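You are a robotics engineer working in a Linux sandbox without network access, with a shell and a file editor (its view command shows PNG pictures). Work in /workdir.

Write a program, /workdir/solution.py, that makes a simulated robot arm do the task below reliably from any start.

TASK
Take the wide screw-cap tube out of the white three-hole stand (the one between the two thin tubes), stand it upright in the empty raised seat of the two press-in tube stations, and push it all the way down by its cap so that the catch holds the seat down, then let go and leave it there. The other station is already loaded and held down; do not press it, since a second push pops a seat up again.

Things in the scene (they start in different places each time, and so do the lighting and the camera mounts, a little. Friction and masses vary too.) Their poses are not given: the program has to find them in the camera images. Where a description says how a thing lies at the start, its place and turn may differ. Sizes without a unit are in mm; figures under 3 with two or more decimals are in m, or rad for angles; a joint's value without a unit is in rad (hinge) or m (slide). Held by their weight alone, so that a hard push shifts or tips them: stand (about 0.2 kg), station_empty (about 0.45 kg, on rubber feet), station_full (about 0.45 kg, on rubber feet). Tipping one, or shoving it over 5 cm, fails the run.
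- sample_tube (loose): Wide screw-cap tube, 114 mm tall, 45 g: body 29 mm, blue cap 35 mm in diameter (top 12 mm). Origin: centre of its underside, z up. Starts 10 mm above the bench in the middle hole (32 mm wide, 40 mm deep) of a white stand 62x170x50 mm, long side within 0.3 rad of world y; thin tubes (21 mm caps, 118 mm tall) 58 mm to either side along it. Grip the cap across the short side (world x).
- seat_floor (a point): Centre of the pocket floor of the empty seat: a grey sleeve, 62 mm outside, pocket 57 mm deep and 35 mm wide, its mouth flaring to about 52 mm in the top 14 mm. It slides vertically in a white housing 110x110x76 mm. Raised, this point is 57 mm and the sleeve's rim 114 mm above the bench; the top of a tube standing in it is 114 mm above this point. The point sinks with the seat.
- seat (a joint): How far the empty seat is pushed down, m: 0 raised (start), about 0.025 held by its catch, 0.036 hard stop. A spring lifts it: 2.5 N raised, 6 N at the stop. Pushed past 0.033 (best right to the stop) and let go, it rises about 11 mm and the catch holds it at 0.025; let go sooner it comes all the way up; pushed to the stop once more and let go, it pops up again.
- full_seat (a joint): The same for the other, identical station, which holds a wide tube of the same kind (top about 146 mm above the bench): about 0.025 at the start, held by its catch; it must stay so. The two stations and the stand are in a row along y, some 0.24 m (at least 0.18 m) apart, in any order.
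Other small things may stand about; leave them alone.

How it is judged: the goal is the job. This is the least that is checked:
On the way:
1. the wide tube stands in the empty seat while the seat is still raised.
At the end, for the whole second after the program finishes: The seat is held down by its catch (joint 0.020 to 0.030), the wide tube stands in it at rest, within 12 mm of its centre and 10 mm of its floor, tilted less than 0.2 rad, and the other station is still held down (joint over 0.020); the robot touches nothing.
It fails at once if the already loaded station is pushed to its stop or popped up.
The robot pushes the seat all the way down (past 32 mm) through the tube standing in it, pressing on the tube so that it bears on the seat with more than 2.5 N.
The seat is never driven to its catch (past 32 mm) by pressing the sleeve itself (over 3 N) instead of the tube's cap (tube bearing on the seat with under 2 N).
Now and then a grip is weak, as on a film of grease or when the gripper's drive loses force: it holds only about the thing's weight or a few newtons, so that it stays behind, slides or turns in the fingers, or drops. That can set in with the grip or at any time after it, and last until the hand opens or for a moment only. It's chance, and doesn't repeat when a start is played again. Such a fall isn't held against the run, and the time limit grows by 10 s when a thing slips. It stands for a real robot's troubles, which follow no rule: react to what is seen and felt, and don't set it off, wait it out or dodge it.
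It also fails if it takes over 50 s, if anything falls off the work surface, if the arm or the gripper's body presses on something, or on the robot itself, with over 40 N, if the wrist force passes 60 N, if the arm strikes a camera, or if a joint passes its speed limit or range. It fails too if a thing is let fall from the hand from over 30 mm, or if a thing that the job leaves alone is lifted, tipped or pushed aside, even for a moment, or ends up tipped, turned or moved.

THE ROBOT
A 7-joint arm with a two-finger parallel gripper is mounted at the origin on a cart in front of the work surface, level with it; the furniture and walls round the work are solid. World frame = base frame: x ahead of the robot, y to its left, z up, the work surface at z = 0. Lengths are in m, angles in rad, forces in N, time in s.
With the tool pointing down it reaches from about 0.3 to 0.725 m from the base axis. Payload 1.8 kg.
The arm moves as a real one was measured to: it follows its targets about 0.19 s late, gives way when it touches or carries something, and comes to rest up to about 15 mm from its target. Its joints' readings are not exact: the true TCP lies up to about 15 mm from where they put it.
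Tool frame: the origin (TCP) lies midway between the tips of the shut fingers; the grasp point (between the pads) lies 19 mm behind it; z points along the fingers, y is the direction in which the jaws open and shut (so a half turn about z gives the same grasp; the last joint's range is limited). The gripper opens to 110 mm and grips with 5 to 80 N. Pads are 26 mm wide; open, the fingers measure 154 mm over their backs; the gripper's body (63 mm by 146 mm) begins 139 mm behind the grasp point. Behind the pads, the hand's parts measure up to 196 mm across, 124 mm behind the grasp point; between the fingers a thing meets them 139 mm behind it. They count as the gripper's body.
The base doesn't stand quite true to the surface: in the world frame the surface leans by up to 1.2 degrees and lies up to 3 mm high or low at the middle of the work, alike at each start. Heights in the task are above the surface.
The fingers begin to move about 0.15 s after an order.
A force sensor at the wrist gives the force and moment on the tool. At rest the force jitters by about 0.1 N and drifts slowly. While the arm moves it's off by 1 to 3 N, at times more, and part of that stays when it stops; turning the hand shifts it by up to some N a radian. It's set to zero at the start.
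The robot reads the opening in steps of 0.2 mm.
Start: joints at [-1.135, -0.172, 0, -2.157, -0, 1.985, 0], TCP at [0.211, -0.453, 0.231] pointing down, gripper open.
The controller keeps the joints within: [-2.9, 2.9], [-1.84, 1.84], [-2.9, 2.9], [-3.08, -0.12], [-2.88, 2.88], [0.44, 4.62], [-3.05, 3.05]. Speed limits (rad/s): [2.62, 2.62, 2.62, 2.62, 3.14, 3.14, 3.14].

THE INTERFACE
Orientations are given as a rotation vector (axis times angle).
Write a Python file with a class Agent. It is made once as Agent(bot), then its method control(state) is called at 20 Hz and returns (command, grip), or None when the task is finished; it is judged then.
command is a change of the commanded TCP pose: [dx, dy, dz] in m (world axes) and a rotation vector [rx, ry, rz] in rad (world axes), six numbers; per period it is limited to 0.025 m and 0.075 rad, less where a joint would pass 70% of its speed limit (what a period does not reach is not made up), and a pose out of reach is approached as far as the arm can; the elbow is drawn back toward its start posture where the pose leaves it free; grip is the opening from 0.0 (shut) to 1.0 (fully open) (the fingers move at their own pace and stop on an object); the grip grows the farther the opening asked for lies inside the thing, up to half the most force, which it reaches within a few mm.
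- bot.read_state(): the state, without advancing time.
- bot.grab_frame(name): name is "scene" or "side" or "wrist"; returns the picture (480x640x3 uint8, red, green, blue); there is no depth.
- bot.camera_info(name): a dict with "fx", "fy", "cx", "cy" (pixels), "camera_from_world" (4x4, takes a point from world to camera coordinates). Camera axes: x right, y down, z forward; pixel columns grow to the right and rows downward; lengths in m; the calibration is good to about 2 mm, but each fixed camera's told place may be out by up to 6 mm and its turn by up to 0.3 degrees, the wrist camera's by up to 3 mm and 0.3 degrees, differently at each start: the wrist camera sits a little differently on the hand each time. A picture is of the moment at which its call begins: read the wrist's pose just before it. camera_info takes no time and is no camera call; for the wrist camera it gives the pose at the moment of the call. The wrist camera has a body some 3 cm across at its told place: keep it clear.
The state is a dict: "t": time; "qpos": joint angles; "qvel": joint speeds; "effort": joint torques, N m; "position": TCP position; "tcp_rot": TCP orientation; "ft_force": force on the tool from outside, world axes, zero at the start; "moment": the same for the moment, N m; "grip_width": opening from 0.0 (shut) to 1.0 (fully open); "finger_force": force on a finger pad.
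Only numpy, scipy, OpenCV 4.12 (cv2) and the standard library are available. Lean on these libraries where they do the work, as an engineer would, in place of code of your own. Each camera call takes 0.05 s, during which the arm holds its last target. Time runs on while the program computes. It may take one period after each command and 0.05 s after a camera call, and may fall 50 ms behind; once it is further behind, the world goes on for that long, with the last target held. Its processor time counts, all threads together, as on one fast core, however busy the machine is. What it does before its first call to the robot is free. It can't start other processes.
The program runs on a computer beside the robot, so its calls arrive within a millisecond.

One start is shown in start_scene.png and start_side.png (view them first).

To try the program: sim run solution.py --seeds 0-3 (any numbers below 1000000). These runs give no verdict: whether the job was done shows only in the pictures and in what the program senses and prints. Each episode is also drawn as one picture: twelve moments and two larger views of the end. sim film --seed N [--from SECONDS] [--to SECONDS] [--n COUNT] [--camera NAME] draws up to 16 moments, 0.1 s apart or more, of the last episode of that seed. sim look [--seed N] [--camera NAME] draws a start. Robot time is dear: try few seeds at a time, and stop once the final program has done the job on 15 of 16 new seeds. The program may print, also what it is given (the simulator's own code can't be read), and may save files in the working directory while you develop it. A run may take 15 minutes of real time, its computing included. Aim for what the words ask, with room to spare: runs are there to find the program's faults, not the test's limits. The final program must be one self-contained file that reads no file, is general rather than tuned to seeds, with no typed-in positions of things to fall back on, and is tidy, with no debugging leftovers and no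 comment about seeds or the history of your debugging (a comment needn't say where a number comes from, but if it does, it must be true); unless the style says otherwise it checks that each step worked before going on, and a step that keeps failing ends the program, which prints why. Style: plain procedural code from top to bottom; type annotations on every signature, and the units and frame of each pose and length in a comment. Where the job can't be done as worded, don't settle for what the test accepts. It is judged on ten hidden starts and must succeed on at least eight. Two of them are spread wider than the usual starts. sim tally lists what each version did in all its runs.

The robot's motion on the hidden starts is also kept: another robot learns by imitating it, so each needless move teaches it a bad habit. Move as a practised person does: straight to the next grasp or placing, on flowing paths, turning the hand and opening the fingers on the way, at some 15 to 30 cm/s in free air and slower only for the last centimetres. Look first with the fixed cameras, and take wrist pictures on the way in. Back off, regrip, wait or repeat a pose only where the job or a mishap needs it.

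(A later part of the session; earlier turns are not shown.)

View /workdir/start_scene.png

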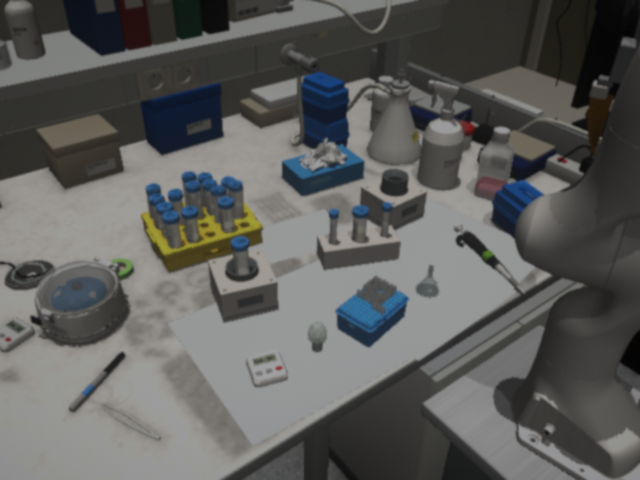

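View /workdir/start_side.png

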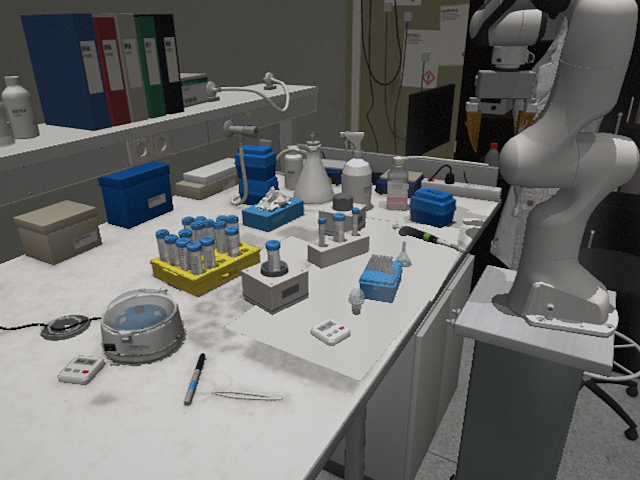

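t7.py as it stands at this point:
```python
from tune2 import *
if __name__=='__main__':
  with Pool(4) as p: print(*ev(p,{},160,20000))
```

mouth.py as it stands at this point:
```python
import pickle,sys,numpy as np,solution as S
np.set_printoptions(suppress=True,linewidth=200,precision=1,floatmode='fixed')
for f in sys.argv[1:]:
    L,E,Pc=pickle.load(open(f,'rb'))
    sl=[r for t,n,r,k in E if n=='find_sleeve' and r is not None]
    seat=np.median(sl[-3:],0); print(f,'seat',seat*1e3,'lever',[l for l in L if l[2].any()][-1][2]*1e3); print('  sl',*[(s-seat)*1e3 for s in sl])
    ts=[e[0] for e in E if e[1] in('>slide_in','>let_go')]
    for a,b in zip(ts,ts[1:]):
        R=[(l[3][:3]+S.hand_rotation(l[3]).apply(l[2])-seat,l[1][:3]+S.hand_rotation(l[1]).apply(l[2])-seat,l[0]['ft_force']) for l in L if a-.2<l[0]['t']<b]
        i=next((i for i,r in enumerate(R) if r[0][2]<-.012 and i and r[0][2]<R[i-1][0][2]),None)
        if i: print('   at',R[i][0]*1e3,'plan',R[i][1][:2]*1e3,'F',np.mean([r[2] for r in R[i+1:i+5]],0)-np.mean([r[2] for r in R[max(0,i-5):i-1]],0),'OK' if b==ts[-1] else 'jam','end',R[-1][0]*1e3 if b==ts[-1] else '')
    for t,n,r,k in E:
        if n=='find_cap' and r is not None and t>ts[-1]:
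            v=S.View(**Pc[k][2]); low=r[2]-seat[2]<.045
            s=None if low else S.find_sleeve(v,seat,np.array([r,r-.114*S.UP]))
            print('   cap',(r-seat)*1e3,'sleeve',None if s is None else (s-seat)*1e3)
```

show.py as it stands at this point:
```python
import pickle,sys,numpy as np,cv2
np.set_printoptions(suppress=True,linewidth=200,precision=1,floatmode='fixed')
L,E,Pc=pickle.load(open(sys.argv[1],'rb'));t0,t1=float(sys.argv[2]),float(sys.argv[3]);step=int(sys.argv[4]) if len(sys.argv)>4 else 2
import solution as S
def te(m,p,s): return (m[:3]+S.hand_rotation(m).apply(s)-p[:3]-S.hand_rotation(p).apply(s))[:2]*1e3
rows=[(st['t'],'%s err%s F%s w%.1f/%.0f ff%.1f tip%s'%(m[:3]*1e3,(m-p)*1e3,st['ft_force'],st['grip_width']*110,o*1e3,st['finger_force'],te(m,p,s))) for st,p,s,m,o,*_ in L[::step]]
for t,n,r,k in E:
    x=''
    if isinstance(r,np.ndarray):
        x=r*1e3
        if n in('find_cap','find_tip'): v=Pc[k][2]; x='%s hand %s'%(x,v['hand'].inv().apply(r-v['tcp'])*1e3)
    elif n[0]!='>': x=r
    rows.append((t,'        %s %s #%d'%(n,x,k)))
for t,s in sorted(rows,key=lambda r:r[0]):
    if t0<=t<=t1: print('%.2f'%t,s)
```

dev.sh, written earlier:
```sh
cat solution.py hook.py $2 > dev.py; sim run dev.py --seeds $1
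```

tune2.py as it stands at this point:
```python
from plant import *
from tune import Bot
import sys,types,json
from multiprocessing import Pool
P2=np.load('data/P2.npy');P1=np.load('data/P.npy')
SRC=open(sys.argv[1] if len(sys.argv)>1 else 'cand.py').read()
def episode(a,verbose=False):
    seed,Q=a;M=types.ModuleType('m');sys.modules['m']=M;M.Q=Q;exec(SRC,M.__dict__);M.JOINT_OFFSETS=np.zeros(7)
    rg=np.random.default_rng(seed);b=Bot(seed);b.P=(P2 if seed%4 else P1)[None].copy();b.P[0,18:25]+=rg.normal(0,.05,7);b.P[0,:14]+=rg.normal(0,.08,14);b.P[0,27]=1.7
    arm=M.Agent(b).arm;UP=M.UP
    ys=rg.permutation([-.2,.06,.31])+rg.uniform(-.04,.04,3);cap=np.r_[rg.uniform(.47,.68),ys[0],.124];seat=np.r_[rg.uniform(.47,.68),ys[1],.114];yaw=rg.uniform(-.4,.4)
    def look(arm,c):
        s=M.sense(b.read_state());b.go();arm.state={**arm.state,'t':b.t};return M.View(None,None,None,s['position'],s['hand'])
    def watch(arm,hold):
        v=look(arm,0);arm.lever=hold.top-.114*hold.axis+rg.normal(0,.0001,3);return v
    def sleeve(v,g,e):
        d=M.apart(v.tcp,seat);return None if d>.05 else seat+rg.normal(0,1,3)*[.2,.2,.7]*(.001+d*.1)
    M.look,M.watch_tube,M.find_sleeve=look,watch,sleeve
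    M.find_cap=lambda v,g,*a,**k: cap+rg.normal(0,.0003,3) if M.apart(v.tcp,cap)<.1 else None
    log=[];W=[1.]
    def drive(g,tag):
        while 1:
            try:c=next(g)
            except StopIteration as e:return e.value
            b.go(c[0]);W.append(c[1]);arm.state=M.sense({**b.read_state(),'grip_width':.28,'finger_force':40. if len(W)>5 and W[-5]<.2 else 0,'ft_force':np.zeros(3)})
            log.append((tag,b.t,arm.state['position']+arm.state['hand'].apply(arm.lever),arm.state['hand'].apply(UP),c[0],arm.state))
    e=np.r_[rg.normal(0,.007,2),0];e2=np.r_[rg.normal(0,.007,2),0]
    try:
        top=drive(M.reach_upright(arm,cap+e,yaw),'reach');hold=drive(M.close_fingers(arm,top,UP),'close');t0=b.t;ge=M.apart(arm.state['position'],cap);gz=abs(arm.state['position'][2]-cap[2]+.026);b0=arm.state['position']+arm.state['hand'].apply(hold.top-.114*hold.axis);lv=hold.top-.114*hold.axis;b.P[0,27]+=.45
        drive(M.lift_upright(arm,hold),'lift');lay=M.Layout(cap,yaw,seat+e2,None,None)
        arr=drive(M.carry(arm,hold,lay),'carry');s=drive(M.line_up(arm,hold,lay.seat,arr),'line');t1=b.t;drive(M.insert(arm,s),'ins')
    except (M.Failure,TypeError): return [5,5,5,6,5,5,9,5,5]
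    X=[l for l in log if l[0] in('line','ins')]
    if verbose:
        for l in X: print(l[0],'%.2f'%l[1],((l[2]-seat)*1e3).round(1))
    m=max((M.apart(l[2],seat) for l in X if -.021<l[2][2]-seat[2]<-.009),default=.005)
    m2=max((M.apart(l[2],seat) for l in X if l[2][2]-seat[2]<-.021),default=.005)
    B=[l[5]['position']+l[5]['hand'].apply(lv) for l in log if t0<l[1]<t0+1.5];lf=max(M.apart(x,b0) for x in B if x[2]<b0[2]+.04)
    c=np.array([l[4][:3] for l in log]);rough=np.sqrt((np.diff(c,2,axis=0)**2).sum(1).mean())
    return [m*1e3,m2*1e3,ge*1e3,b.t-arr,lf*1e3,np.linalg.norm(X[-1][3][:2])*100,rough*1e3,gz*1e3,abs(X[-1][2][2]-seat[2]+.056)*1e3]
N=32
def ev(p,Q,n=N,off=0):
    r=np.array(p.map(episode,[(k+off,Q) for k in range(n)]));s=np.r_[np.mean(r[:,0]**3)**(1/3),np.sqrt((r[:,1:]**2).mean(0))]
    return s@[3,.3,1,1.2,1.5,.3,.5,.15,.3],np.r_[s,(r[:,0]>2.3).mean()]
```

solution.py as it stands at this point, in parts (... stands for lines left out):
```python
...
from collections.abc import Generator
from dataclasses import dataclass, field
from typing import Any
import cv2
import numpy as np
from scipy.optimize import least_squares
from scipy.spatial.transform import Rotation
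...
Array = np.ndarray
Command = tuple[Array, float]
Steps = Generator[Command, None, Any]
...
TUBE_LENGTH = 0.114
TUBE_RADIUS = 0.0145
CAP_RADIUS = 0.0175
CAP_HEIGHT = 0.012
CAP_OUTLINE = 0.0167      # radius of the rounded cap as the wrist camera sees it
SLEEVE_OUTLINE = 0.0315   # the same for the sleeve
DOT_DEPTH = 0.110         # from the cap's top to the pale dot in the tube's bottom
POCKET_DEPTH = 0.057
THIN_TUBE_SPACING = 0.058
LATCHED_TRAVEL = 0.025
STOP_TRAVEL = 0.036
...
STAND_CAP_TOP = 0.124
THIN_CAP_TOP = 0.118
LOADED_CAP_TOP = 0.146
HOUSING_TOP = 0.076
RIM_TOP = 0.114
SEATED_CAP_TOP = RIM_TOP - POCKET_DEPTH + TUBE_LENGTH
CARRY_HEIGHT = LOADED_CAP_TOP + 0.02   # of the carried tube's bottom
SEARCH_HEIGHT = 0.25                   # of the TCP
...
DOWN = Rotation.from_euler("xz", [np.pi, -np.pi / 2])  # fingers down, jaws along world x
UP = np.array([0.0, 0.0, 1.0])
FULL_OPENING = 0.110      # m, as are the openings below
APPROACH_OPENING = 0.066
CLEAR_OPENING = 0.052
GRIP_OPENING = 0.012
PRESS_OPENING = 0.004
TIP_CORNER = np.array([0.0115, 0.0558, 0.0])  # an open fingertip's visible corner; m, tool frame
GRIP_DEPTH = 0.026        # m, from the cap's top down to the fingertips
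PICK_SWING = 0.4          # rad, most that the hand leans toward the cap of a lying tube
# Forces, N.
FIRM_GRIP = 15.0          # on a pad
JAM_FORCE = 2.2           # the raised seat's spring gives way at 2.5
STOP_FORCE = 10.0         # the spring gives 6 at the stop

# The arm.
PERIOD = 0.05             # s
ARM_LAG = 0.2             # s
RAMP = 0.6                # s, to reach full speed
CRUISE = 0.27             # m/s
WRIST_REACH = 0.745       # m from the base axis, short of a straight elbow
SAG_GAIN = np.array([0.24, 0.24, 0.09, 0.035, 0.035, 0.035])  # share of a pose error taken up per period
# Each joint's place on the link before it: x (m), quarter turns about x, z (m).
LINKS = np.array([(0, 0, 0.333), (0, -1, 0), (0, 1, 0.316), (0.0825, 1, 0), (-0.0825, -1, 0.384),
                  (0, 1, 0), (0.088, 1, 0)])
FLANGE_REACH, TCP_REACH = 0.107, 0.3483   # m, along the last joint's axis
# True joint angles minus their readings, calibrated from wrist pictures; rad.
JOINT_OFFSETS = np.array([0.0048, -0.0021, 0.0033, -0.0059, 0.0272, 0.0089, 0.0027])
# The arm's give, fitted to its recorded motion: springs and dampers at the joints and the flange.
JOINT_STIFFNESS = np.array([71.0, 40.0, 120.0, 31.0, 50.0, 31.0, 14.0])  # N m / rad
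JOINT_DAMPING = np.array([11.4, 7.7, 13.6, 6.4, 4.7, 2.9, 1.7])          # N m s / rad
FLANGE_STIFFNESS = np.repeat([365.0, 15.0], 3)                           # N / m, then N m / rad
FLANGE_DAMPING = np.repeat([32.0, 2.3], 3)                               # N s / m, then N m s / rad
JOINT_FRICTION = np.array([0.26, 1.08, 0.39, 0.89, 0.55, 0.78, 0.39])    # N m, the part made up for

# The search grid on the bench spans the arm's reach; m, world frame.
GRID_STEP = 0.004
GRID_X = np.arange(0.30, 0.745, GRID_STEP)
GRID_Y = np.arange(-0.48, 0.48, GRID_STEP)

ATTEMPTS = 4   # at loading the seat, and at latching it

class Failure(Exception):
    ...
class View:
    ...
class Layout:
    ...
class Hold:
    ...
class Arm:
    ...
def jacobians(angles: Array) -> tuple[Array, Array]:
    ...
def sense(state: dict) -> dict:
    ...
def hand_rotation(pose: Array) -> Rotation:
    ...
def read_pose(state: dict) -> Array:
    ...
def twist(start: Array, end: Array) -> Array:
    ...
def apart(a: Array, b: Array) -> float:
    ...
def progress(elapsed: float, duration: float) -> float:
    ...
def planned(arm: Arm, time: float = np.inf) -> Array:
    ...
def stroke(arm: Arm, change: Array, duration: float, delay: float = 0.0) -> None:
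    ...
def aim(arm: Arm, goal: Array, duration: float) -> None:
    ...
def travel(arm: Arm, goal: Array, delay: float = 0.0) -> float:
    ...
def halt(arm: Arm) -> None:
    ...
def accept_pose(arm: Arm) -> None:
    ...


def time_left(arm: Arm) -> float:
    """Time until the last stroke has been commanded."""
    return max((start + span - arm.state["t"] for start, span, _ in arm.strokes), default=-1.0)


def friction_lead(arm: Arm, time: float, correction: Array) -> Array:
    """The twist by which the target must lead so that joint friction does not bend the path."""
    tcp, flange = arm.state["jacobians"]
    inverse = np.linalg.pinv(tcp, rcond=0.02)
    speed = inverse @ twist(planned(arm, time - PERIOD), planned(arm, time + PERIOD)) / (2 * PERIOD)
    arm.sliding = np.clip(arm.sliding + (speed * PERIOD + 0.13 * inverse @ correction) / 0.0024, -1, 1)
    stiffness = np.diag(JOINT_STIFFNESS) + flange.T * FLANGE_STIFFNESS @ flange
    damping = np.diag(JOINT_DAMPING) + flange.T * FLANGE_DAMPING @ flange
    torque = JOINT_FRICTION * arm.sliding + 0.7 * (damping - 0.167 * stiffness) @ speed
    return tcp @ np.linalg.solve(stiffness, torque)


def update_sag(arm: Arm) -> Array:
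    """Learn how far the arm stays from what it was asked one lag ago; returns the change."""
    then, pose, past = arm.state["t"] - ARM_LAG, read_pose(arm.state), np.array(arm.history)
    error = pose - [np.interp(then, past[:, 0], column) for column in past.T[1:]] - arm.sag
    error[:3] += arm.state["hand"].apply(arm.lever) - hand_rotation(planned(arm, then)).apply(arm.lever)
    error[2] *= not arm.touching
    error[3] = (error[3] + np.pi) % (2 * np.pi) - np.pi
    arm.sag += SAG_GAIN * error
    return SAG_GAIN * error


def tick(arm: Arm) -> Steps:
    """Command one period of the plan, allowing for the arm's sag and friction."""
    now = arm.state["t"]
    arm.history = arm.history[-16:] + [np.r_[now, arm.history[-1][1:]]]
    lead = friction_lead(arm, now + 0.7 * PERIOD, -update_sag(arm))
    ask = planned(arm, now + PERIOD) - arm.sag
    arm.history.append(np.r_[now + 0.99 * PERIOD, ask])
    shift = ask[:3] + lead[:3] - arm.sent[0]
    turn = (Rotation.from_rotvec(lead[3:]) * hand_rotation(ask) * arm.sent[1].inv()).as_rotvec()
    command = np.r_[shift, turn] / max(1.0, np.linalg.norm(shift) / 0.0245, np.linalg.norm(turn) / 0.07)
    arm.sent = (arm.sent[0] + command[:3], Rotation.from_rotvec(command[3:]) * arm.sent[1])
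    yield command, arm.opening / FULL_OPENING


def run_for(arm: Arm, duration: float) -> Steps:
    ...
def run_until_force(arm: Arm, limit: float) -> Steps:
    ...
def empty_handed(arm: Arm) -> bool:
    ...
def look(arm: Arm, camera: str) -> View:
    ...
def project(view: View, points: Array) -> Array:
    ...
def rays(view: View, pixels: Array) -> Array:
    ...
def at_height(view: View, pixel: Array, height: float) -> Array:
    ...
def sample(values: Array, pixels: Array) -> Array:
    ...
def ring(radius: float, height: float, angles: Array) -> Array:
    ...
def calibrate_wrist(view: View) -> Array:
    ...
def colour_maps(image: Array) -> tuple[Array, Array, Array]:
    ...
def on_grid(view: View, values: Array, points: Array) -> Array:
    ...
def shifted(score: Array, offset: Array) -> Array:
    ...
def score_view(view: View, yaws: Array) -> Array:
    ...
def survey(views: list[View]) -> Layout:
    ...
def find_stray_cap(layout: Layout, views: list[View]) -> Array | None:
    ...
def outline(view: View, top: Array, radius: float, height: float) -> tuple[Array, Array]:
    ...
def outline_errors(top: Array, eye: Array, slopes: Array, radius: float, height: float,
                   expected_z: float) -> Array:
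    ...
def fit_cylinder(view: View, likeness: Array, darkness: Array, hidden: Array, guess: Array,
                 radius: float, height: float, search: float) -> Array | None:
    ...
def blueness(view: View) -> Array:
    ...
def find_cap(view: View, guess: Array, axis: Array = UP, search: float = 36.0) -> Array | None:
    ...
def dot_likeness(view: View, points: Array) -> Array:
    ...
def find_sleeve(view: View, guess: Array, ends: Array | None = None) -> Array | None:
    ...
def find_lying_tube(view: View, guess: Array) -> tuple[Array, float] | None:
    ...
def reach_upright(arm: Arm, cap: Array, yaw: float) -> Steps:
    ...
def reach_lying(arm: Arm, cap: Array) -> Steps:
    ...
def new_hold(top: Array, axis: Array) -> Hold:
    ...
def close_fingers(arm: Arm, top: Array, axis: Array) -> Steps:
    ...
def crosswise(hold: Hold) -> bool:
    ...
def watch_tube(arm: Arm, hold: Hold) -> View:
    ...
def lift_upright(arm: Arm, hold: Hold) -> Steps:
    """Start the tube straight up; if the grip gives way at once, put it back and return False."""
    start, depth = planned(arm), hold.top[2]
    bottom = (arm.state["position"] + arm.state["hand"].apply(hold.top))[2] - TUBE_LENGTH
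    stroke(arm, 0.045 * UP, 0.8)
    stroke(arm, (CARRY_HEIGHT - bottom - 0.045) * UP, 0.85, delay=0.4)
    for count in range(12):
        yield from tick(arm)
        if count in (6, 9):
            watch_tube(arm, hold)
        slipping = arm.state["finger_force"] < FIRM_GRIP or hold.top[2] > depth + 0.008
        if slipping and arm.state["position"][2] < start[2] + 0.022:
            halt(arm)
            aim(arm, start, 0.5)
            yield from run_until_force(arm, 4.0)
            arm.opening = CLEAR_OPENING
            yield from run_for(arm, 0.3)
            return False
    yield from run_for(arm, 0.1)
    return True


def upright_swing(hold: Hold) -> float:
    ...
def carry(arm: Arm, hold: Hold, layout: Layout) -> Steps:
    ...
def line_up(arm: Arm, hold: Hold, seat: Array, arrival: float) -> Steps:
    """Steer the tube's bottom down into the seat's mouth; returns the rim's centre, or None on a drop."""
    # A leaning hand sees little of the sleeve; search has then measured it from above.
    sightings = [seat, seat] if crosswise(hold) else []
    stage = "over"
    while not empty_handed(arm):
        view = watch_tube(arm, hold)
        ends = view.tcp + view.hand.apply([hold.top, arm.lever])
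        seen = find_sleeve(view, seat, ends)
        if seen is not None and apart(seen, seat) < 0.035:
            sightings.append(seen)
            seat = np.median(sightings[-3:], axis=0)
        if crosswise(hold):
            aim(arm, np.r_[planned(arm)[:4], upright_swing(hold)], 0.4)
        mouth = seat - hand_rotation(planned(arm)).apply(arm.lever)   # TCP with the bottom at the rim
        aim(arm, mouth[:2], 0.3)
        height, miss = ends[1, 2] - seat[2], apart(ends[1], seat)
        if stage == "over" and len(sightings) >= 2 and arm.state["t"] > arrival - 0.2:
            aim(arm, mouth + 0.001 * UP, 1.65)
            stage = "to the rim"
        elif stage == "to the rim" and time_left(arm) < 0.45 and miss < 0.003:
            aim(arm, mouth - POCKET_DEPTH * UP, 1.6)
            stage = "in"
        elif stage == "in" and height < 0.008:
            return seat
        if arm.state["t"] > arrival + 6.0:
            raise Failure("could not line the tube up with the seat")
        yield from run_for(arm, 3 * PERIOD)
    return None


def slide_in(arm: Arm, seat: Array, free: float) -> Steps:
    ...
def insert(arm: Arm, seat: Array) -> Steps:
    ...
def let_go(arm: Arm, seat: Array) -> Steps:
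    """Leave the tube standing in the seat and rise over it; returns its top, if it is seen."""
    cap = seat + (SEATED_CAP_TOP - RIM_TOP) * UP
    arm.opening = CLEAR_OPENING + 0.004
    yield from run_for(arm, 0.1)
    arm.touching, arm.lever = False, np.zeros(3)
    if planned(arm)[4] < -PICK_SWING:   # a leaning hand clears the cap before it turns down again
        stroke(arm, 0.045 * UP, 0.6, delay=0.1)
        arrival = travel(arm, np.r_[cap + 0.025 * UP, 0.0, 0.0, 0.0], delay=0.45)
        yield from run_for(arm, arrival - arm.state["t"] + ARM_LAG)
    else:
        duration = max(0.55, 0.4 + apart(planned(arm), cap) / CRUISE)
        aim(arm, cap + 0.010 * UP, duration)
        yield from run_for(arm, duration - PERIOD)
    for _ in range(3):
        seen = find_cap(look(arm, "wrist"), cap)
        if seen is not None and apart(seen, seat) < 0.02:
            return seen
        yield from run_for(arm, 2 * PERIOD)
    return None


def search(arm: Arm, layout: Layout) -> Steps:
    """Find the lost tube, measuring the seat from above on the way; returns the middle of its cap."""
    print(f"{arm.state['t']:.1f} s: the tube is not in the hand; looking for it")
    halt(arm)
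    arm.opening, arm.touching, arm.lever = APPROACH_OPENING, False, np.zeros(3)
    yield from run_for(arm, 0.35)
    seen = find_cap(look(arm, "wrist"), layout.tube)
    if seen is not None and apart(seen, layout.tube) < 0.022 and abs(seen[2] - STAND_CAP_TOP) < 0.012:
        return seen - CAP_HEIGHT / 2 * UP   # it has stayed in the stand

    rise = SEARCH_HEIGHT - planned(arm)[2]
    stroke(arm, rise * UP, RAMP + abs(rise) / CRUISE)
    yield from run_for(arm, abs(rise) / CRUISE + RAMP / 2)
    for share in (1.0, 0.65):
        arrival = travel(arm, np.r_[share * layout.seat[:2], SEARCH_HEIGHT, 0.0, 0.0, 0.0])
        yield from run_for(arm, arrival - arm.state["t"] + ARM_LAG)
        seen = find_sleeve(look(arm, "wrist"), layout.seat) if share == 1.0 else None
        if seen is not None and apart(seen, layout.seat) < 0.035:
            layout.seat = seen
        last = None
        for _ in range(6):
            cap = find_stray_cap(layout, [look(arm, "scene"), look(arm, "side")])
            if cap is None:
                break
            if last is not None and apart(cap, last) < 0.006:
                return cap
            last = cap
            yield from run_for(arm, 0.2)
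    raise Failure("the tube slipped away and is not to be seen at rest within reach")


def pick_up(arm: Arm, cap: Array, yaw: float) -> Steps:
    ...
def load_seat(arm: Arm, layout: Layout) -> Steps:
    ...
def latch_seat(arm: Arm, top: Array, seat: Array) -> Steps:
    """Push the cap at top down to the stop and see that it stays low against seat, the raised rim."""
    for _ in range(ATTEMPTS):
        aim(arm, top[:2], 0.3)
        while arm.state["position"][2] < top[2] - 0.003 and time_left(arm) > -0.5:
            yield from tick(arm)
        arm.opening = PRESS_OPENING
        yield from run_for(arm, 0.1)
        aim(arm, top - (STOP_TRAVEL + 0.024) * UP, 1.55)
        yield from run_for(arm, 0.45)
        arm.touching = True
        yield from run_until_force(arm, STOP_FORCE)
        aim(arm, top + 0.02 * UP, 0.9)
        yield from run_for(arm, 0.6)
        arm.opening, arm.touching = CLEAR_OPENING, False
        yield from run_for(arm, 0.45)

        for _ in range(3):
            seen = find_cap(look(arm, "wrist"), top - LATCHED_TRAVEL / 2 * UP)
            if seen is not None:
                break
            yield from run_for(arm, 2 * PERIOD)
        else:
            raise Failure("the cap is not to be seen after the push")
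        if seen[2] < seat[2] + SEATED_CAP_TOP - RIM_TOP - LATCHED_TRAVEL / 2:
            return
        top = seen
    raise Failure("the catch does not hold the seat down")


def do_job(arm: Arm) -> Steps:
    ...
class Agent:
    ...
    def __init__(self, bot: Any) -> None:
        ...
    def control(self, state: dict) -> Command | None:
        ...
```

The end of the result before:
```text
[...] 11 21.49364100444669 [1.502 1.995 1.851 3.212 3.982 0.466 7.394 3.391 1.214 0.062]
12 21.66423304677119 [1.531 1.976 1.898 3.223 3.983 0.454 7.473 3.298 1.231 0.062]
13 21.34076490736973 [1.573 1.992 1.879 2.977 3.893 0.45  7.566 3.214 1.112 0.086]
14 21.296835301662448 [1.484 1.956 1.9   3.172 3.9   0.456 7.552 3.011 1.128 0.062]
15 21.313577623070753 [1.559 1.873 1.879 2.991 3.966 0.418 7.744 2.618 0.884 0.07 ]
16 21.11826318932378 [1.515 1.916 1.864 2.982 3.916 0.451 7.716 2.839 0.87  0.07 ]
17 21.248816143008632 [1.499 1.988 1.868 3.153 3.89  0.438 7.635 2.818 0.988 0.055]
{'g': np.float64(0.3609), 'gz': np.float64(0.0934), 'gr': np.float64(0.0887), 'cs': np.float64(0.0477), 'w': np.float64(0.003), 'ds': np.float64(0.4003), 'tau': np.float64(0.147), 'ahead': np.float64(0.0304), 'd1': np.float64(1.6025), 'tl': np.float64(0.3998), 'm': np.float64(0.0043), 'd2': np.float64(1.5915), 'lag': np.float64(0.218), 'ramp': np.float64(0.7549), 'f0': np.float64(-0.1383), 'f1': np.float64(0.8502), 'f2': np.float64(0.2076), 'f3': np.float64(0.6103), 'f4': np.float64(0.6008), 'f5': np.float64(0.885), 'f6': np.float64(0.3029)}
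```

```bash
cd /workdir && python3 - <<'E'
s=open('cand.py').read()
s=s.replace("0.045 * UP, 0.8)","0.045 * UP, Q['l1'])").replace("0.85, delay=0.4)","0.85, delay=Q['l2'])")
s=s.replace('''    yield from run_for(arm, 0.1)
    return True''','''    yield from run_for(arm, Q['l2']-0.3)
    return True''')
open('cand.py','w').write(s)
s=open('tune2.py').read()
s=s.replace("    c=np.array([l[4]","    if verbose: print((np.array(B)-b0)[::2].T.round(4)*1e3)\n    c=np.array([l[4]").replace("for l in X: print(l[0],'%.2f'%l[1],((l[2]-seat)*1e3).round(1))","pass")
open('tune2.py','w').write(s)
E
cat > t8.py <<'E'
from tune2 import *
Q=dict(g=.32,gz=.095,gr=.08,cs=0,w=.003,ds=.4,tau=.15,ahead=.03,d1=1.6,tl=.42,m=.003,d2=1.6,lag=.215,ramp=.7,f0=0,f1=.85,f2=.2,f3=.6,f4=.6,f5=.88,f6=.3,l1=.8,l2=.4)
if __name__=='__main__':
  for k in range(3): episode((k,Q),True)
  with Pool(4) as p:
    for d in ({},{'cs':.05},{'g':.36},{'l1':1.,'l2':.6},{'l1':1.2,'l2':.8},{'l2':.55},{'ramp':.6},{'ds':0},{'f0':.2},{'f1':1.1},{'f3':.85},{'f3':.4},{'f5':1.1}):
        print(d,*ev(p,{**Q,**d},128,20000),flush=True)
E
OMP_NUM_THREADS=1 python3 t8.py
```

```text
[[  0.3   0.4   0.1   0.5   1.5   1.3   1.1   0.2  -0.3  -0.7  -0.3   4.1   4. ]
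 [ -0.3  -0.8  -1.2  -1.8  -1.   -0.1  -0.1  -0.3  -0.6   1.1   5.2  21.7  39.9]
 [ -0.2  -0.5  -0.8   0.4   8.7  25.6  40.   70.1  92.8 131.8 150.6 162.5 161.8]]
[[  0.4   0.8   0.7   1.2   1.3   0.8   0.6  -0.2  -0.5  -1.3  -1.7  -3.2 -10.7]
 [ -0.3  -1.   -2.1  -1.1   1.6   1.5   0.6  -0.6  -1.2  -2.8  -6.1 -19.3 -35.5]
 [ -0.5  -1.5  -2.2   0.   10.6  28.6  42.7  71.9  94.  132.6 150.9 162.3 161.2]]
{} 22.007879995152514 [1.717 2.066 1.99  3.022 3.942 0.489 7.582 3.047 1.038 0.102]
{'cs': 0.05} 28.093064303035373 [3.503 4.527 1.991 3.03  3.92  0.474 7.587 3.045 1.087 0.086]
{'g': 0.36} 21.687619759804658 [1.585 2.065 2.013 3.026 3.94  0.5   7.669 3.046 1.057 0.078]
{'l1': 1.0, 'l2': 0.6} 21.75214147084267 [1.664 1.987 1.99  3.037 3.98  0.452 7.325 3.047 1.015 0.109]
{'l1': 1.2, 'l2': 0.8} 21.597820494318416 [1.631 1.98  1.99  3.039 3.987 0.45  7.198 3.047 1.005 0.094]
{'l2': 0.55} 23.190278271866532 [2.103 2.038 1.99  3.049 4.021 0.465 7.383 3.047 1.006 0.109]
{'ramp': 0.6} 22.51005510978218 [1.821 2.044 2.049 3.058 3.993 0.472 7.61  3.054 1.062 0.117]
{'ds': 0} 22.000129651909365 [1.716 2.031 2.118 3.024 3.942 0.459 7.637 2.036 1.076 0.094]
{'f0': 0.2} 22.205970560556025 [1.707 2.038 1.973 3.022 4.109 0.486 7.588 3.03  1.051 0.094]
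{'f1': 1.1} 22.18743681567717 [1.62  1.926 2.005 3.032 4.213 0.458 7.598 3.174 1.251 0.094]
{'f3': 0.85} 22.191672297758814 [1.66  1.995 2.003 3.029 4.143 0.466 7.644 3.199 1.061 0.102]
{'f3': 0.4} 22.0074151289409 [1.656 2.    1.986 3.042 4.109 0.455 7.526 2.923 1.011 0.086]
{'f5': 1.1} 23.84434390185685 [1.852 2.091 2.104 3.055 4.689 0.629 7.68  3.144 1.196 0.094]
```

```bash
cd /workdir && sed -i 's/;yaw=rg.uniform(-.4,.4)$/;yaw=rg.uniform(-.4,.4);cap[0]=min(cap[0],np.sqrt(.715**2-cap[1]**2));seat[0]=min(seat[0],np.sqrt(.715**2-seat[1]**2))/' tune2.py && cat > t8.py <<'E'
from tune2 import *
Q=dict(g=.34,gz=.095,gr=.08,cs=0,w=.003,ds=0,tau=.15,ahead=.03,d1=1.6,tl=.42,m=.003,d2=1.6,lag=.215,ramp=.7,f0=0,f1=.9,f2=.2,f3=.6,f4=.6,f5=.88,f6=.3,l1=.9,l2=.5)
if __name__=='__main__':
  with Pool(4) as p:
    for d in ({},{'ds':.4},{'ds':.4,'cs':.05},{'g':.28},{'g':.42},{'g':.6},{'ramp':.6},{'ahead':.05},{'lag':.2},{'lag':.23},{'w':.002},{'w':.004},{'gz':.13},{'f%d'%i:0 for i in range(7)}):
        print(d,*ev(p,{**Q,**d},192,20000),flush=True)
E
OMP_NUM_THREADS=1 python3 t8.py;  OMP_NUM_THREADS=1 python3 t7.py before_tune.py;OMP_NUM_THREADS=1 python3 t7.py solution.py
```

```text
{} 22.28446762543246 [1.818 2.027 2.027 3.028 4.035 0.42  7.506 2.174 1.013 0.099]
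{'ds': 0.4} 21.802324573434223 [1.68  1.965 1.939 3.03  3.988 0.417 7.474 3.169 0.927 0.094]
{'ds': 0.4, 'cs': 0.05} 21.750517421250525 [1.675 1.939 1.937 3.02  3.974 0.424 7.479 3.159 0.932 0.089]
{'g': 0.28} 22.115920556159356 [1.76  2.097 2.045 3.038 4.036 0.424 7.387 2.2   1.039 0.115]
{'g': 0.42} 22.14456012384415 [1.765 1.937 2.03  3.015 4.007 0.422 7.712 2.123 1.027 0.083]
{'g': 0.6} 22.589205760903717 [1.847 1.866 2.037 3.01  3.906 0.416 8.443 2.049 1.088 0.057]
{'ramp': 0.6} 22.50921540390583 [1.827 2.007 2.107 3.031 4.091 0.444 7.51  2.291 1.05  0.115]
{'ahead': 0.05} 22.25738135452706 [1.825 2.073 2.03  3.032 3.989 0.432 7.496 2.151 1.028 0.094]
{'lag': 0.2} 22.436792584402596 [1.89  2.005 2.028 3.016 3.993 0.404 7.391 2.759 0.992 0.099]
{'lag': 0.23} 22.200502957501087 [1.698 2.04  2.116 3.045 4.021 0.446 7.725 1.72  1.462 0.109]
{'w': 0.002} 22.244892013551613 [1.799 2.071 2.048 3.027 3.981 0.441 7.618 2.159 1.025 0.109]
{'w': 0.004} 22.2976668420312 [1.805 2.032 2.021 3.038 4.099 0.413 7.409 2.184 1.014 0.078]
{'gz': 0.13} 22.389766179737915 [1.845 2.038 2.046 3.024 4.049 0.422 7.621 1.824 0.948 0.104]
{'f0': 0, 'f1': 0, 'f2': 0, 'f3': 0, 'f4': 0, 'f5': 0, 'f6': 0} 32.05740332399309 [2.338 2.296 2.065 3.175 9.313 0.591 7.089 1.715 1.776 0.328]
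33.42984231164713 [3.868 3.383 2.903 2.508 5.951 0.836 8.901 3.874 2.296 0.444]
24.049544203003627 [1.621 1.825 1.724 3.137 5.042 0.719 7.45  5.952 2.512 0.094]
```

```bash
cd /workdir && cat > t9.py <<'E'
from tune2 import *
from t8 import Q
if __name__=='__main__':
  with Pool(4) as p:
    for d in ({},{'ds':.4,'cs':.05}):
        r=np.array(p.map(episode,[(k,{**Q,**d}) for k in range(192)]));print(np.percentile(r,[50,80,95,100],axis=0),(r[:,3]==6).sum(),np.nonzero(r[:,4]>6)[0][:10])
  for k in np.nonzero(r[:,4]>6)[0][:3]: print(episode((int(k),Q),True))
E
OMP_NUM_THREADS=1 python3 t9.py
```

```text
[[1.097 1.487 1.629 2.979 2.973 0.296 7.431 1.244 0.574]
 [1.878 2.786 2.674 2.997 4.353 0.567 7.841 2.489 1.1  ]
 [2.735 3.686 4.346 3.196 7.209 0.911 8.259 3.949 1.651]
 [5.467 6.174 5.914 3.961 9.143 1.571 8.678 5.434 3.791]] 0 [ 14  17  44  64  68  76  79  84 100 116]
[[1.093 1.332 1.563 2.977 3.037 0.311 7.403 2.54  0.606]
 [1.863 2.541 2.595 2.996 4.362 0.585 7.785 3.68  1.238]
 [2.81  3.515 3.88  3.196 7.382 0.951 8.205 4.663 1.785]
 [3.703 4.198 5.136 3.577 9.554 1.555 8.587 6.692 3.173]] 0 [ 14  17  43  44  64  68  76  79  84 100]
[[  1.2   3.5   4.8  -1.6  -5.7  -4.3  -2.3  -1.6  -0.2   1.4   3.9   6.8  11.7]
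 [ -0.2  -0.5  -1.6  -3.    0.4   4.2   5.6   6.2   4.2   1.6  -3.8  -8.6 -27.2]
 [ -0.1  -0.    1.1   4.5  15.   29.   38.2  50.1  75.4  94.8 130.1 145.3 155.4]]
[1.4915265701283202, 2.731741037314392, 4.001682353910827, np.float64(2.9771077463941698), 6.08711382457071, np.float64(0.8461322904060176), np.float64(7.113162822735983), np.float64(1.3432103543309057), np.float64(1.1699388530491752)]
[[  1.1   2.8   4.3  -0.1  -5.1  -5.1  -3.5  -2.2   0.9   3.    4.3   5.2  13.4]
 [  0.6   1.9   1.5  -0.9  -2.8  -1.5   0.3   2.2   2.1   0.1  -3.3  -6.9 -24.9]
 [  0.6   1.6   2.8   5.6  13.4  25.2  34.1  46.1  71.3  90.2 125.  142.3 156.7]]
[1.843712951509566, 2.14645956664654, 5.127094961350819, np.float64(3.576677212242168), 6.370739131355566, np.float64(1.2156945779053414), np.float64(6.639264756369931), np.float64(0.5820797577828253), np.float64(0.8052716648154699)]
[[  1.1   3.4   5.3  -0.1  -4.6  -3.8  -2.1  -1.4   0.4   2.    4.2   6.5  11.7]
 [ -0.3  -0.6  -1.7  -3.4  -0.6   3.6   5.5   6.1   2.4  -0.4  -5.2  -9.4 -27. ]
 [ -0.2  -0.1   1.2   4.4  14.6  28.4  37.6  49.8  75.5  94.8 129.8 145.  156.4]]
[1.6548231399204503, 0.8629709310590468, 4.441856692872435, np.float64(2.983840162919239), 5.867583217264316, np.float64(0.3230673662833469), np.float64(7.229457877650973), np.float64(0.6519811204982705), np.float64(0.7339084223468919)]
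```

```bash
cd /workdir && python3 - <<'E'
s=open('solution.py').read()
def rep(a,b):
    global s
    assert s.count(a)==1,a
    s=s.replace(a,b)
rep("ARM_LAG = 0.2             # s\nRAMP = 0.6 ","ARM_LAG = 0.215           # s\nRAMP = 0.7 ")
rep("np.array([0.24, 0.24, 0.09, 0.035, 0.035, 0.035])  # share","np.array([0.34, 0.34, 0.1, 0.08, 0.08, 0.08])  # share")
a=s.index("# The arm's give");b=s.index("# The search grid")
s=s[:a]+'''# The arm's give, fitted to its recorded motion: springs at the joints and at the flange.
JOINT_STIFFNESS = np.array([71.0, 40.0, 120.0, 31.0, 50.0, 31.0, 14.0])  # N m / rad
FLANGE_STIFFNESS = np.repeat([365.0, 15.0], 3)                           # N / m, then N m / rad
JOINT_FRICTION = np.array([0.0, 0.9, 0.2, 0.6, 0.6, 0.88, 0.3])          # N m, the part made up for
FRICTION_TRAVEL = 0.003                                                  # rad over which it builds up

'''+s[b:]
a=s.index("def friction_lead(");b=s.index("def update_sag(")
s=s[:a]+'''def friction_lead(arm: Arm, time: float) -> Array:
    """The twist by which the target must lead so that joint friction does not bend the path."""
    tcp, flange = arm.state["jacobians"]
    step = twist(planned(arm, time - PERIOD), planned(arm, time + PERIOD)) / 2
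    arm.sliding = np.clip(arm.sliding + np.linalg.pinv(tcp, rcond=0.02) @ step / FRICTION_TRAVEL, -1, 1)
    stiffness = np.diag(JOINT_STIFFNESS) + flange.T * FLANGE_STIFFNESS @ flange
    return tcp @ np.linalg.solve(stiffness, JOINT_FRICTION * arm.sliding)


'''+s[b:]
rep('''def update_sag(arm: Arm) -> Array:
    """Learn how far the arm stays from what it was asked one lag ago; returns the change."""''','''def update_sag(arm: Arm) -> None:
    """Learn how far the arm stays from what it was asked one lag ago."""''')
rep("    return SAG_GAIN * error\n","")
rep("    lead = friction_lead(arm, now + 0.7 * PERIOD, -update_sag(arm))\n","    update_sag(arm)\n    lead = friction_lead(arm, now + PERIOD)\n")
rep("0.001 * UP, 1.65)","0.001 * UP, 1.6)")
rep("0.045 * UP, 0.8)","0.045 * UP, 0.9)");rep("0.85, delay=0.4)","0.85, delay=0.5)")
rep('''    yield from run_for(arm, 0.1)
    return True''','''    yield from run_for(arm, 0.2)
    return True''')
rep("top - (STOP_TRAVEL + 0.024) * UP, 1.55)","top - (STOP_TRAVEL + 0.024) * UP, 1.6)")
open('solution.py','w').write(s)
E
OMP_NUM_THREADS=1 python3 t7.py solution.py; rm -f runs/*.pkl; sh dev.sh 100-103 | python3 summ.py | grep -E "seed|runs/|Stop|wrist" | cut -c1-250; python3 mouth.py $(ls -tr runs/*.pkl) | grep -v " sl "; sim tally | tail -2; for f in runs/*.pkl; do echo $f; python3 show.py $f 3.9 5.7 3 | grep -v find_ | cut -c1-150; done
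```

```text
21.450876031548844 [1.636 1.959 2.032 3.027 3.875 0.434 7.529 1.97  0.963 0.087]
seed 100: ran 15.42 s 0.12 s of it while the program computed
   {wrist_N: 13.52 joint_speed: 0.27}
    runs/9195306955.pkl t=14.0 [0.2 reach_upright 4.6 close_fingers 4.8 lift_upright 5.7 carry 7.5 line_up 9.5 insert 9.7 slide_in 10.9 let_go 11.5 latch_seat 12.1 ruf]
seed 101: ran 14.19 s 0.14 s of it while the program computed
   {wrist_N: 14.97 joint_speed: 0.25}
    runs/9163161817.pkl t=12.8 [0.2 reach_upright 4.3 close_fingers 4.5 lift_upright 5.4 carry 6.3 line_up 8.1 insert 8.3 slide_in 9.7 let_go 10.3 latch_seat 10.9 ruf]
seed 102: ran 15.92 s 0.12 s of it while the program computed
   {wrist_N: 14.6 joint_speed: 0.27}
    runs/9164000544.pkl t=14.5 [0.2 reach_upright 3.9 close_fingers 4.2 lift_upright 5.1 carry 6.3 line_up 8.4 insert 8.5 slide_in 9.7 slide_in 11.4 let_go 12.1 latch_seat 12.7 ruf]
seed 103: ran 15.72 s 0.17 s of it while the program computed
   {wrist_N: 13.62 joint_speed: 0.3}
    runs/9169675053.pkl t=14.3 [0.2 reach_upright 4.6 close_fingers 4.8 lift_upright 5.7 carry 7.6 line_up 9.6 insert 9.8 slide_in 11.1 let_go 11.8 latch_seat 12.4 ruf]
runs/9163161817.pkl seat [ 679.2 -184.2  112.6] lever [-1.1  0.1 82.2]
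   at [ -1.4  -0.3 -13.0] plan [0.0 0.0] F [-0.2 -0.3  0.4] OK end [ -0.9  -0.5 -56.5]
   cap [ 0.0  0.0 57.0] sleeve [ 0.1 -0.2  0.4]
   cap [-0.0 -0.6 34.0] sleeve None
runs/9164000544.pkl seat [529.9 325.0 110.1] lever [ 2.4  1.6 84.5]
   at [  1.4  -1.8 -12.0] plan [0.0 0.0] F [ 0.1 -0.6  0.6] jam end 
   at [ -0.3  -0.9 -14.7] plan [0.0 0.0] F [ 0.5 -0.0 -0.1] OK end [  0.3  -0.9 -54.5]
   cap [ 2.5  0.2 60.2] sleeve [0.2 0.1 1.1]
   cap [ 2.6 -0.4 35.6] sleeve None
runs/9169675053.pkl seat [ 643.8 -230.2  112.2] lever [ 0.5 -0.5 87.1]
   at [ -1.0   1.1 -12.6] plan [0.0 0.0] F [-0.4 -0.6 -0.7] OK end [ -1.8   1.5 -54.9]
   cap [-1.4  1.0 60.2] sleeve [ 0.2 -0.0  0.5]
   cap [-0.9  0.5 36.4] sleeve None
runs/9195306955.pkl seat [ 656.7 -233.6  112.8] lever [-0.2  0.9 84.7]
   at [ -1.5   1.5 -13.4] plan [-0.0  0.0] F [-0.6 -0.1  0.2] OK end [ -0.1   0.8 -54.8]
   cap [ 1.7  1.3 61.2] sleeve [0.3 0.0 2.3]
   cap [ 0.7  1.7 34.4] sleeve None
version 25, dev.py: 4 runs, on seeds 100-103; peak wrist force 15 N, highest fall 0 mm, largest shift of a thing to be left alone 0 mm
The program as it stands hasn't run.
runs/9163161817.pkl
4.06 [646.7   9.9 119.0] err[ 0.6  0.4 -0.4 -6.2  7.5  7.1] F[-1.1  1.0 -0.5] w65.9/66 ff0.0 tip[0.6 0.4]
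4.21 [645.0   9.4 102.3] err[-1.1 -0.0  0.5 -6.4  6.0  7.7] F[ 0.5  0.1 -0.6] w65.9/52 ff0.0 tip[-1.1 -0.0]
4.26         >close_fingers  #10
4.36 [644.5   8.1  92.2] err[-1.6 -1.4 -1.1 -7.5  3.4  8.5] F[-0.3  0.4 -1.2] w54.2/12 ff0.0 tip[-1.6 -1.4]
4.51 [645.7   7.2  90.7] err[ 0.0  0.0 -0.0  0.0  0.0  0.0] F[-0.8  0.7  1.2] w30.5/12 ff40.0 tip[-0.0  0.0]
4.51         >lift_upright  #10
4.66 [645.9   7.2  90.6] err[ 0.2 -0.0 -0.1  1.9 -5.5  0.5] F[-0.5  0.5  1.8] w30.5/12 ff40.0 tip[ 0.3 -0.5]
4.81 [646.1   6.4  91.1] err[  0.4  -0.8   0.2   2.5 -10.9   0.7] F[ 0.1  0.2 -1.0] w30.5/12 ff40.0 tip[ 0.5 -1.8]
5.01 [646.6   8.0  99.6] err[ 0.9  0.8  1.2 -0.5 -5.4 -0.6] F[-0.1  0.1 -1.0] w30.5/12 ff40.0 tip[1.0 0.4]
5.21 [646.9   8.5 118.7] err[ 1.2  1.3  2.0  2.0 -2.0 -1.8] F[-0.3  0.0 -0.6] w30.5/12 ff40.0 tip[1.4 1.1]
5.36 [646.2   8.1 137.3] err[ 0.5  0.9  5.1  2.9 -1.4 -0.7] F[ 0.2  0.1 -1.4] w30.5/12 ff40.0 tip[0.5 0.8]
5.41         >carry  #12
5.56 [645.7   7.4 175.2] err[ 0.0  0.2  5.2  3.8 -1.8 -0.5] F[ 0.3 -1.5 -2.3] w30.5/12 ff40.0 tip[0.1 0.1]
runs/9164000544.pkl
3.92 [504.5  15.2 100.2] err[-1.9 -1.0 -0.0 -5.7  3.6  6.4] F[ 0.6  0.1 -0.0] w65.9/12 ff0.0 tip[-1.9 -1.0]
3.92         >close_fingers  #10
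4.07 [504.8  16.3  94.0] err[-1.6  0.1 -1.3 -4.6  6.1  7.0] F[-0.1 -0.3  0.1] w52.9/12 ff0.0 tip[-1.6  0.1]
4.17         >lift_upright  #10
4.22 [505.7  16.7  93.8] err[ 0.2  0.1  0.0  0.4 -0.4 -0.6] F[-0.2  0.4  0.1] w30.5/12 ff40.8 tip[0.3 0.1]
4.37 [505.8  16.9  93.8] err[ 0.4  0.3  0.1  1.1 -0.9 -1.0] F[ 0.5  0.2 -0.0] w30.5/12 ff40.8 tip[0.5 0.3]
4.52 [505.7  16.6  95.2] err[ 0.3  0.0  0.5  1.1 -2.0 -0.3] F[ 0.6 -0.0 -1.1] w30.5/12 ff40.8 tip[ 0.3 -0.1]
4.72 [506.4  15.0 106.2] err[ 1.0 -1.6  0.8  0.4 -7.3  2.1] F[ 0.7 -0.7 -2.1] w30.5/12 ff40.8 tip[ 1.0 -2.2]
4.92 [506.8  15.2 126.0] err[  1.4  -1.4   1.4   0.4 -11.1   3.0] F[ 1.0  0.2 -0.3] w30.5/12 ff40.7 tip[ 1.4 -2.4]
5.07 [506.2  16.0 146.7] err[  0.7  -0.6   4.5   0.8 -10.5   4.8] F[-1.3  0.7 -2.0] w30.5/12 ff40.8 tip[ 0.6 -1.6]
5.07         >carry  #12
5.27 [506.2  16.2 187.6] err[  0.8  -0.4   2.5   1.2 -10.5   3.3] F[ 0.7  0.5 -2.4] w30.5/12 ff40.8 tip[ 0.8 -1.3]
5.47 [506.6  21.5 237.0] err[  1.1   2.1   3.2   2.7 -10.5  -5.0] F[-0.5 -0.3  1.9] w30.5/12 ff40.8 tip[1.7 1.4]
5.67 [506.5  43.9 257.7] err[ -0.1   5.1   5.5   1.1  -6.0 -11.7] F[0.3 0.1 1.6] w30.5/12 ff40.8 tip[1.0 4.8]
runs/9169675053.pkl
3.93 [490.9 214.3 168.2] err[ 2.0  2.4 -1.8 -2.1 10.8 13.7] F[ 0.3 -0.9  0.1] w65.9/66 ff0.0 tip[2.0 2.4]
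4.13 [489.7 212.3 147.0] err[ 0.8  0.3 -2.8 -3.9 10.2 14.7] F[ 1.0 -0.7  0.9] w65.9/66 ff0.0 tip[0.8 0.3]
4.38 [489.3 210.2 121.8] err[ 0.3 -1.7 -0.3 -5.1  4.2  8.1] F[ 0.7 -0.9  0.0] w65.9/66 ff0.0 tip[ 0.3 -1.7]
4.53 [488.0 210.6 106.7] err[-1.0 -1.3  0.7 -5.1  3.5  8.5] F[-0.3 -1.0 -1.3] w65.9/52 ff0.0 tip[-1.0 -1.3]
4.58         >close_fingers  #10
4.68 [487.2 211.6  97.5] err[-1.8 -0.3 -0.8 -4.3  5.2 10.6] F[-0.2 -0.3 -1.3] w54.2/12 ff0.0 tip[-1.8 -0.3]
4.83 [488.1 212.2  96.0] err[0.0 0.0 0.0 0.0 0.0 0.0] F[-0.1 -0.4  0.9] w30.5/12 ff40.0 tip[ 0.0 -0.0]
4.83         >lift_upright  #10
4.98 [488.5 212.2  96.0] err[ 0.4  0.0 -0.0  0.9 -2.3 -1.3] F[-0.5 -0.5  2.3] w30.5/12 ff40.0 tip[ 0.5 -0.2]
5.13 [488.7 211.9  96.6] err[ 0.6 -0.2  0.3  1.6 -5.1 -2.5] F[-0.3 -0.6 -1.4] w30.5/12 ff40.0 tip[ 0.9 -0.6]
5.33 [489.5 210.7 104.4] err[  1.4  -1.5   0.7   0.5 -10.7  -2.8] F[-1.0  0.6 -0.1] w30.5/12 ff40.0 tip[ 1.8 -2.3]
5.53 [489.8 211.7 122.6] err[  1.7  -0.4   0.6   0.2 -11.0  -3.0] F[ 0.3  0.7 -1.3] w30.5/12 ff40.0 tip[ 2.1 -1.3]
5.68 [489.2 212.3 140.9] err[  1.1   0.1   3.5   0.6 -10.7  -2.0] F[-0.7  0.2 -1.2] w30.5/12 ff40.0 tip[ 1.4 -0.8]
runs/9195306955.pkl
3.91 [558.1 187.8 167.2] err[ 4.9  0.7 -3.7 -2.5 13.2 10.2] F[-0.8  1.5  0.1] w65.9/66 ff0.0 tip[4.9 0.7]
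4.11 [554.9 184.3 146.3] err[ 2.3 -0.4 -3.6 -4.9 10.1 10.6] F[-0.0  1.3  0.3] w65.9/66 ff0.0 tip[ 2.3 -0.4]
4.36 [552.8 180.8 121.5] err[ 0.5 -2.7 -0.7 -6.6  4.0  4.4] F[ 0.3 -0.2  1.2] w65.9/66 ff0.0 tip[ 0.5 -2.7]
4.51 [551.3 181.1 105.9] err[-0.9 -2.1  0.6 -6.4  2.7  4.7] F[ 1.2  0.5 -0.7] w65.9/52 ff0.0 tip[-0.9 -2.1]
4.56         >close_fingers  #10
4.66 [550.5 182.4  96.1] err[-1.7 -0.8 -0.9 -5.1  3.1  6.8] F[-0.1  0.2 -1.2] w54.2/12 ff0.0 tip[-1.7 -0.8]
4.81 [551.5 182.6  94.2] err[ 0.0 -0.0 -0.0  0.0  0.0  0.0] F[-0.6  0.4  3.7] w30.5/12 ff40.0 tip[-0.0 -0.0]
4.81         >lift_upright  #10
4.96 [551.9 182.4  94.2] err[ 0.4 -0.2  0.0  1.7 -4.8 -1.6] F[-1.4  0.5  2.7] w30.5/12 ff40.0 tip[ 0.6 -0.6]
5.11 [552.3 181.7  94.8] err[ 0.8 -0.9  0.4  2.0 -9.5 -3.3] F[-0.8  0.2 -0.8] w30.5/12 ff40.0 tip[ 1.2 -1.7]
5.31 [552.9 182.2 103.1] err[ 1.4 -0.4  1.2 -0.5 -7.5 -2.6] F[-0.6 -0.4 -0.3] w30.5/12 ff40.0 tip[ 1.6 -1.0]
5.51 [553.3 183.1 121.6] err[ 1.8  0.5  1.4 -0.1 -6.1 -2.9] F[-0.7  0.5 -0.3] w30.5/12 ff40.0 tip[2.1 0.0]
5.66 [552.4 183.3 139.9] err[ 0.9  0.7  4.3  0.4 -5.7 -1.6] F[ 0.1 -0.2 -1.0] w30.5/12 ff40.0 tip[1.1 0.2]
```

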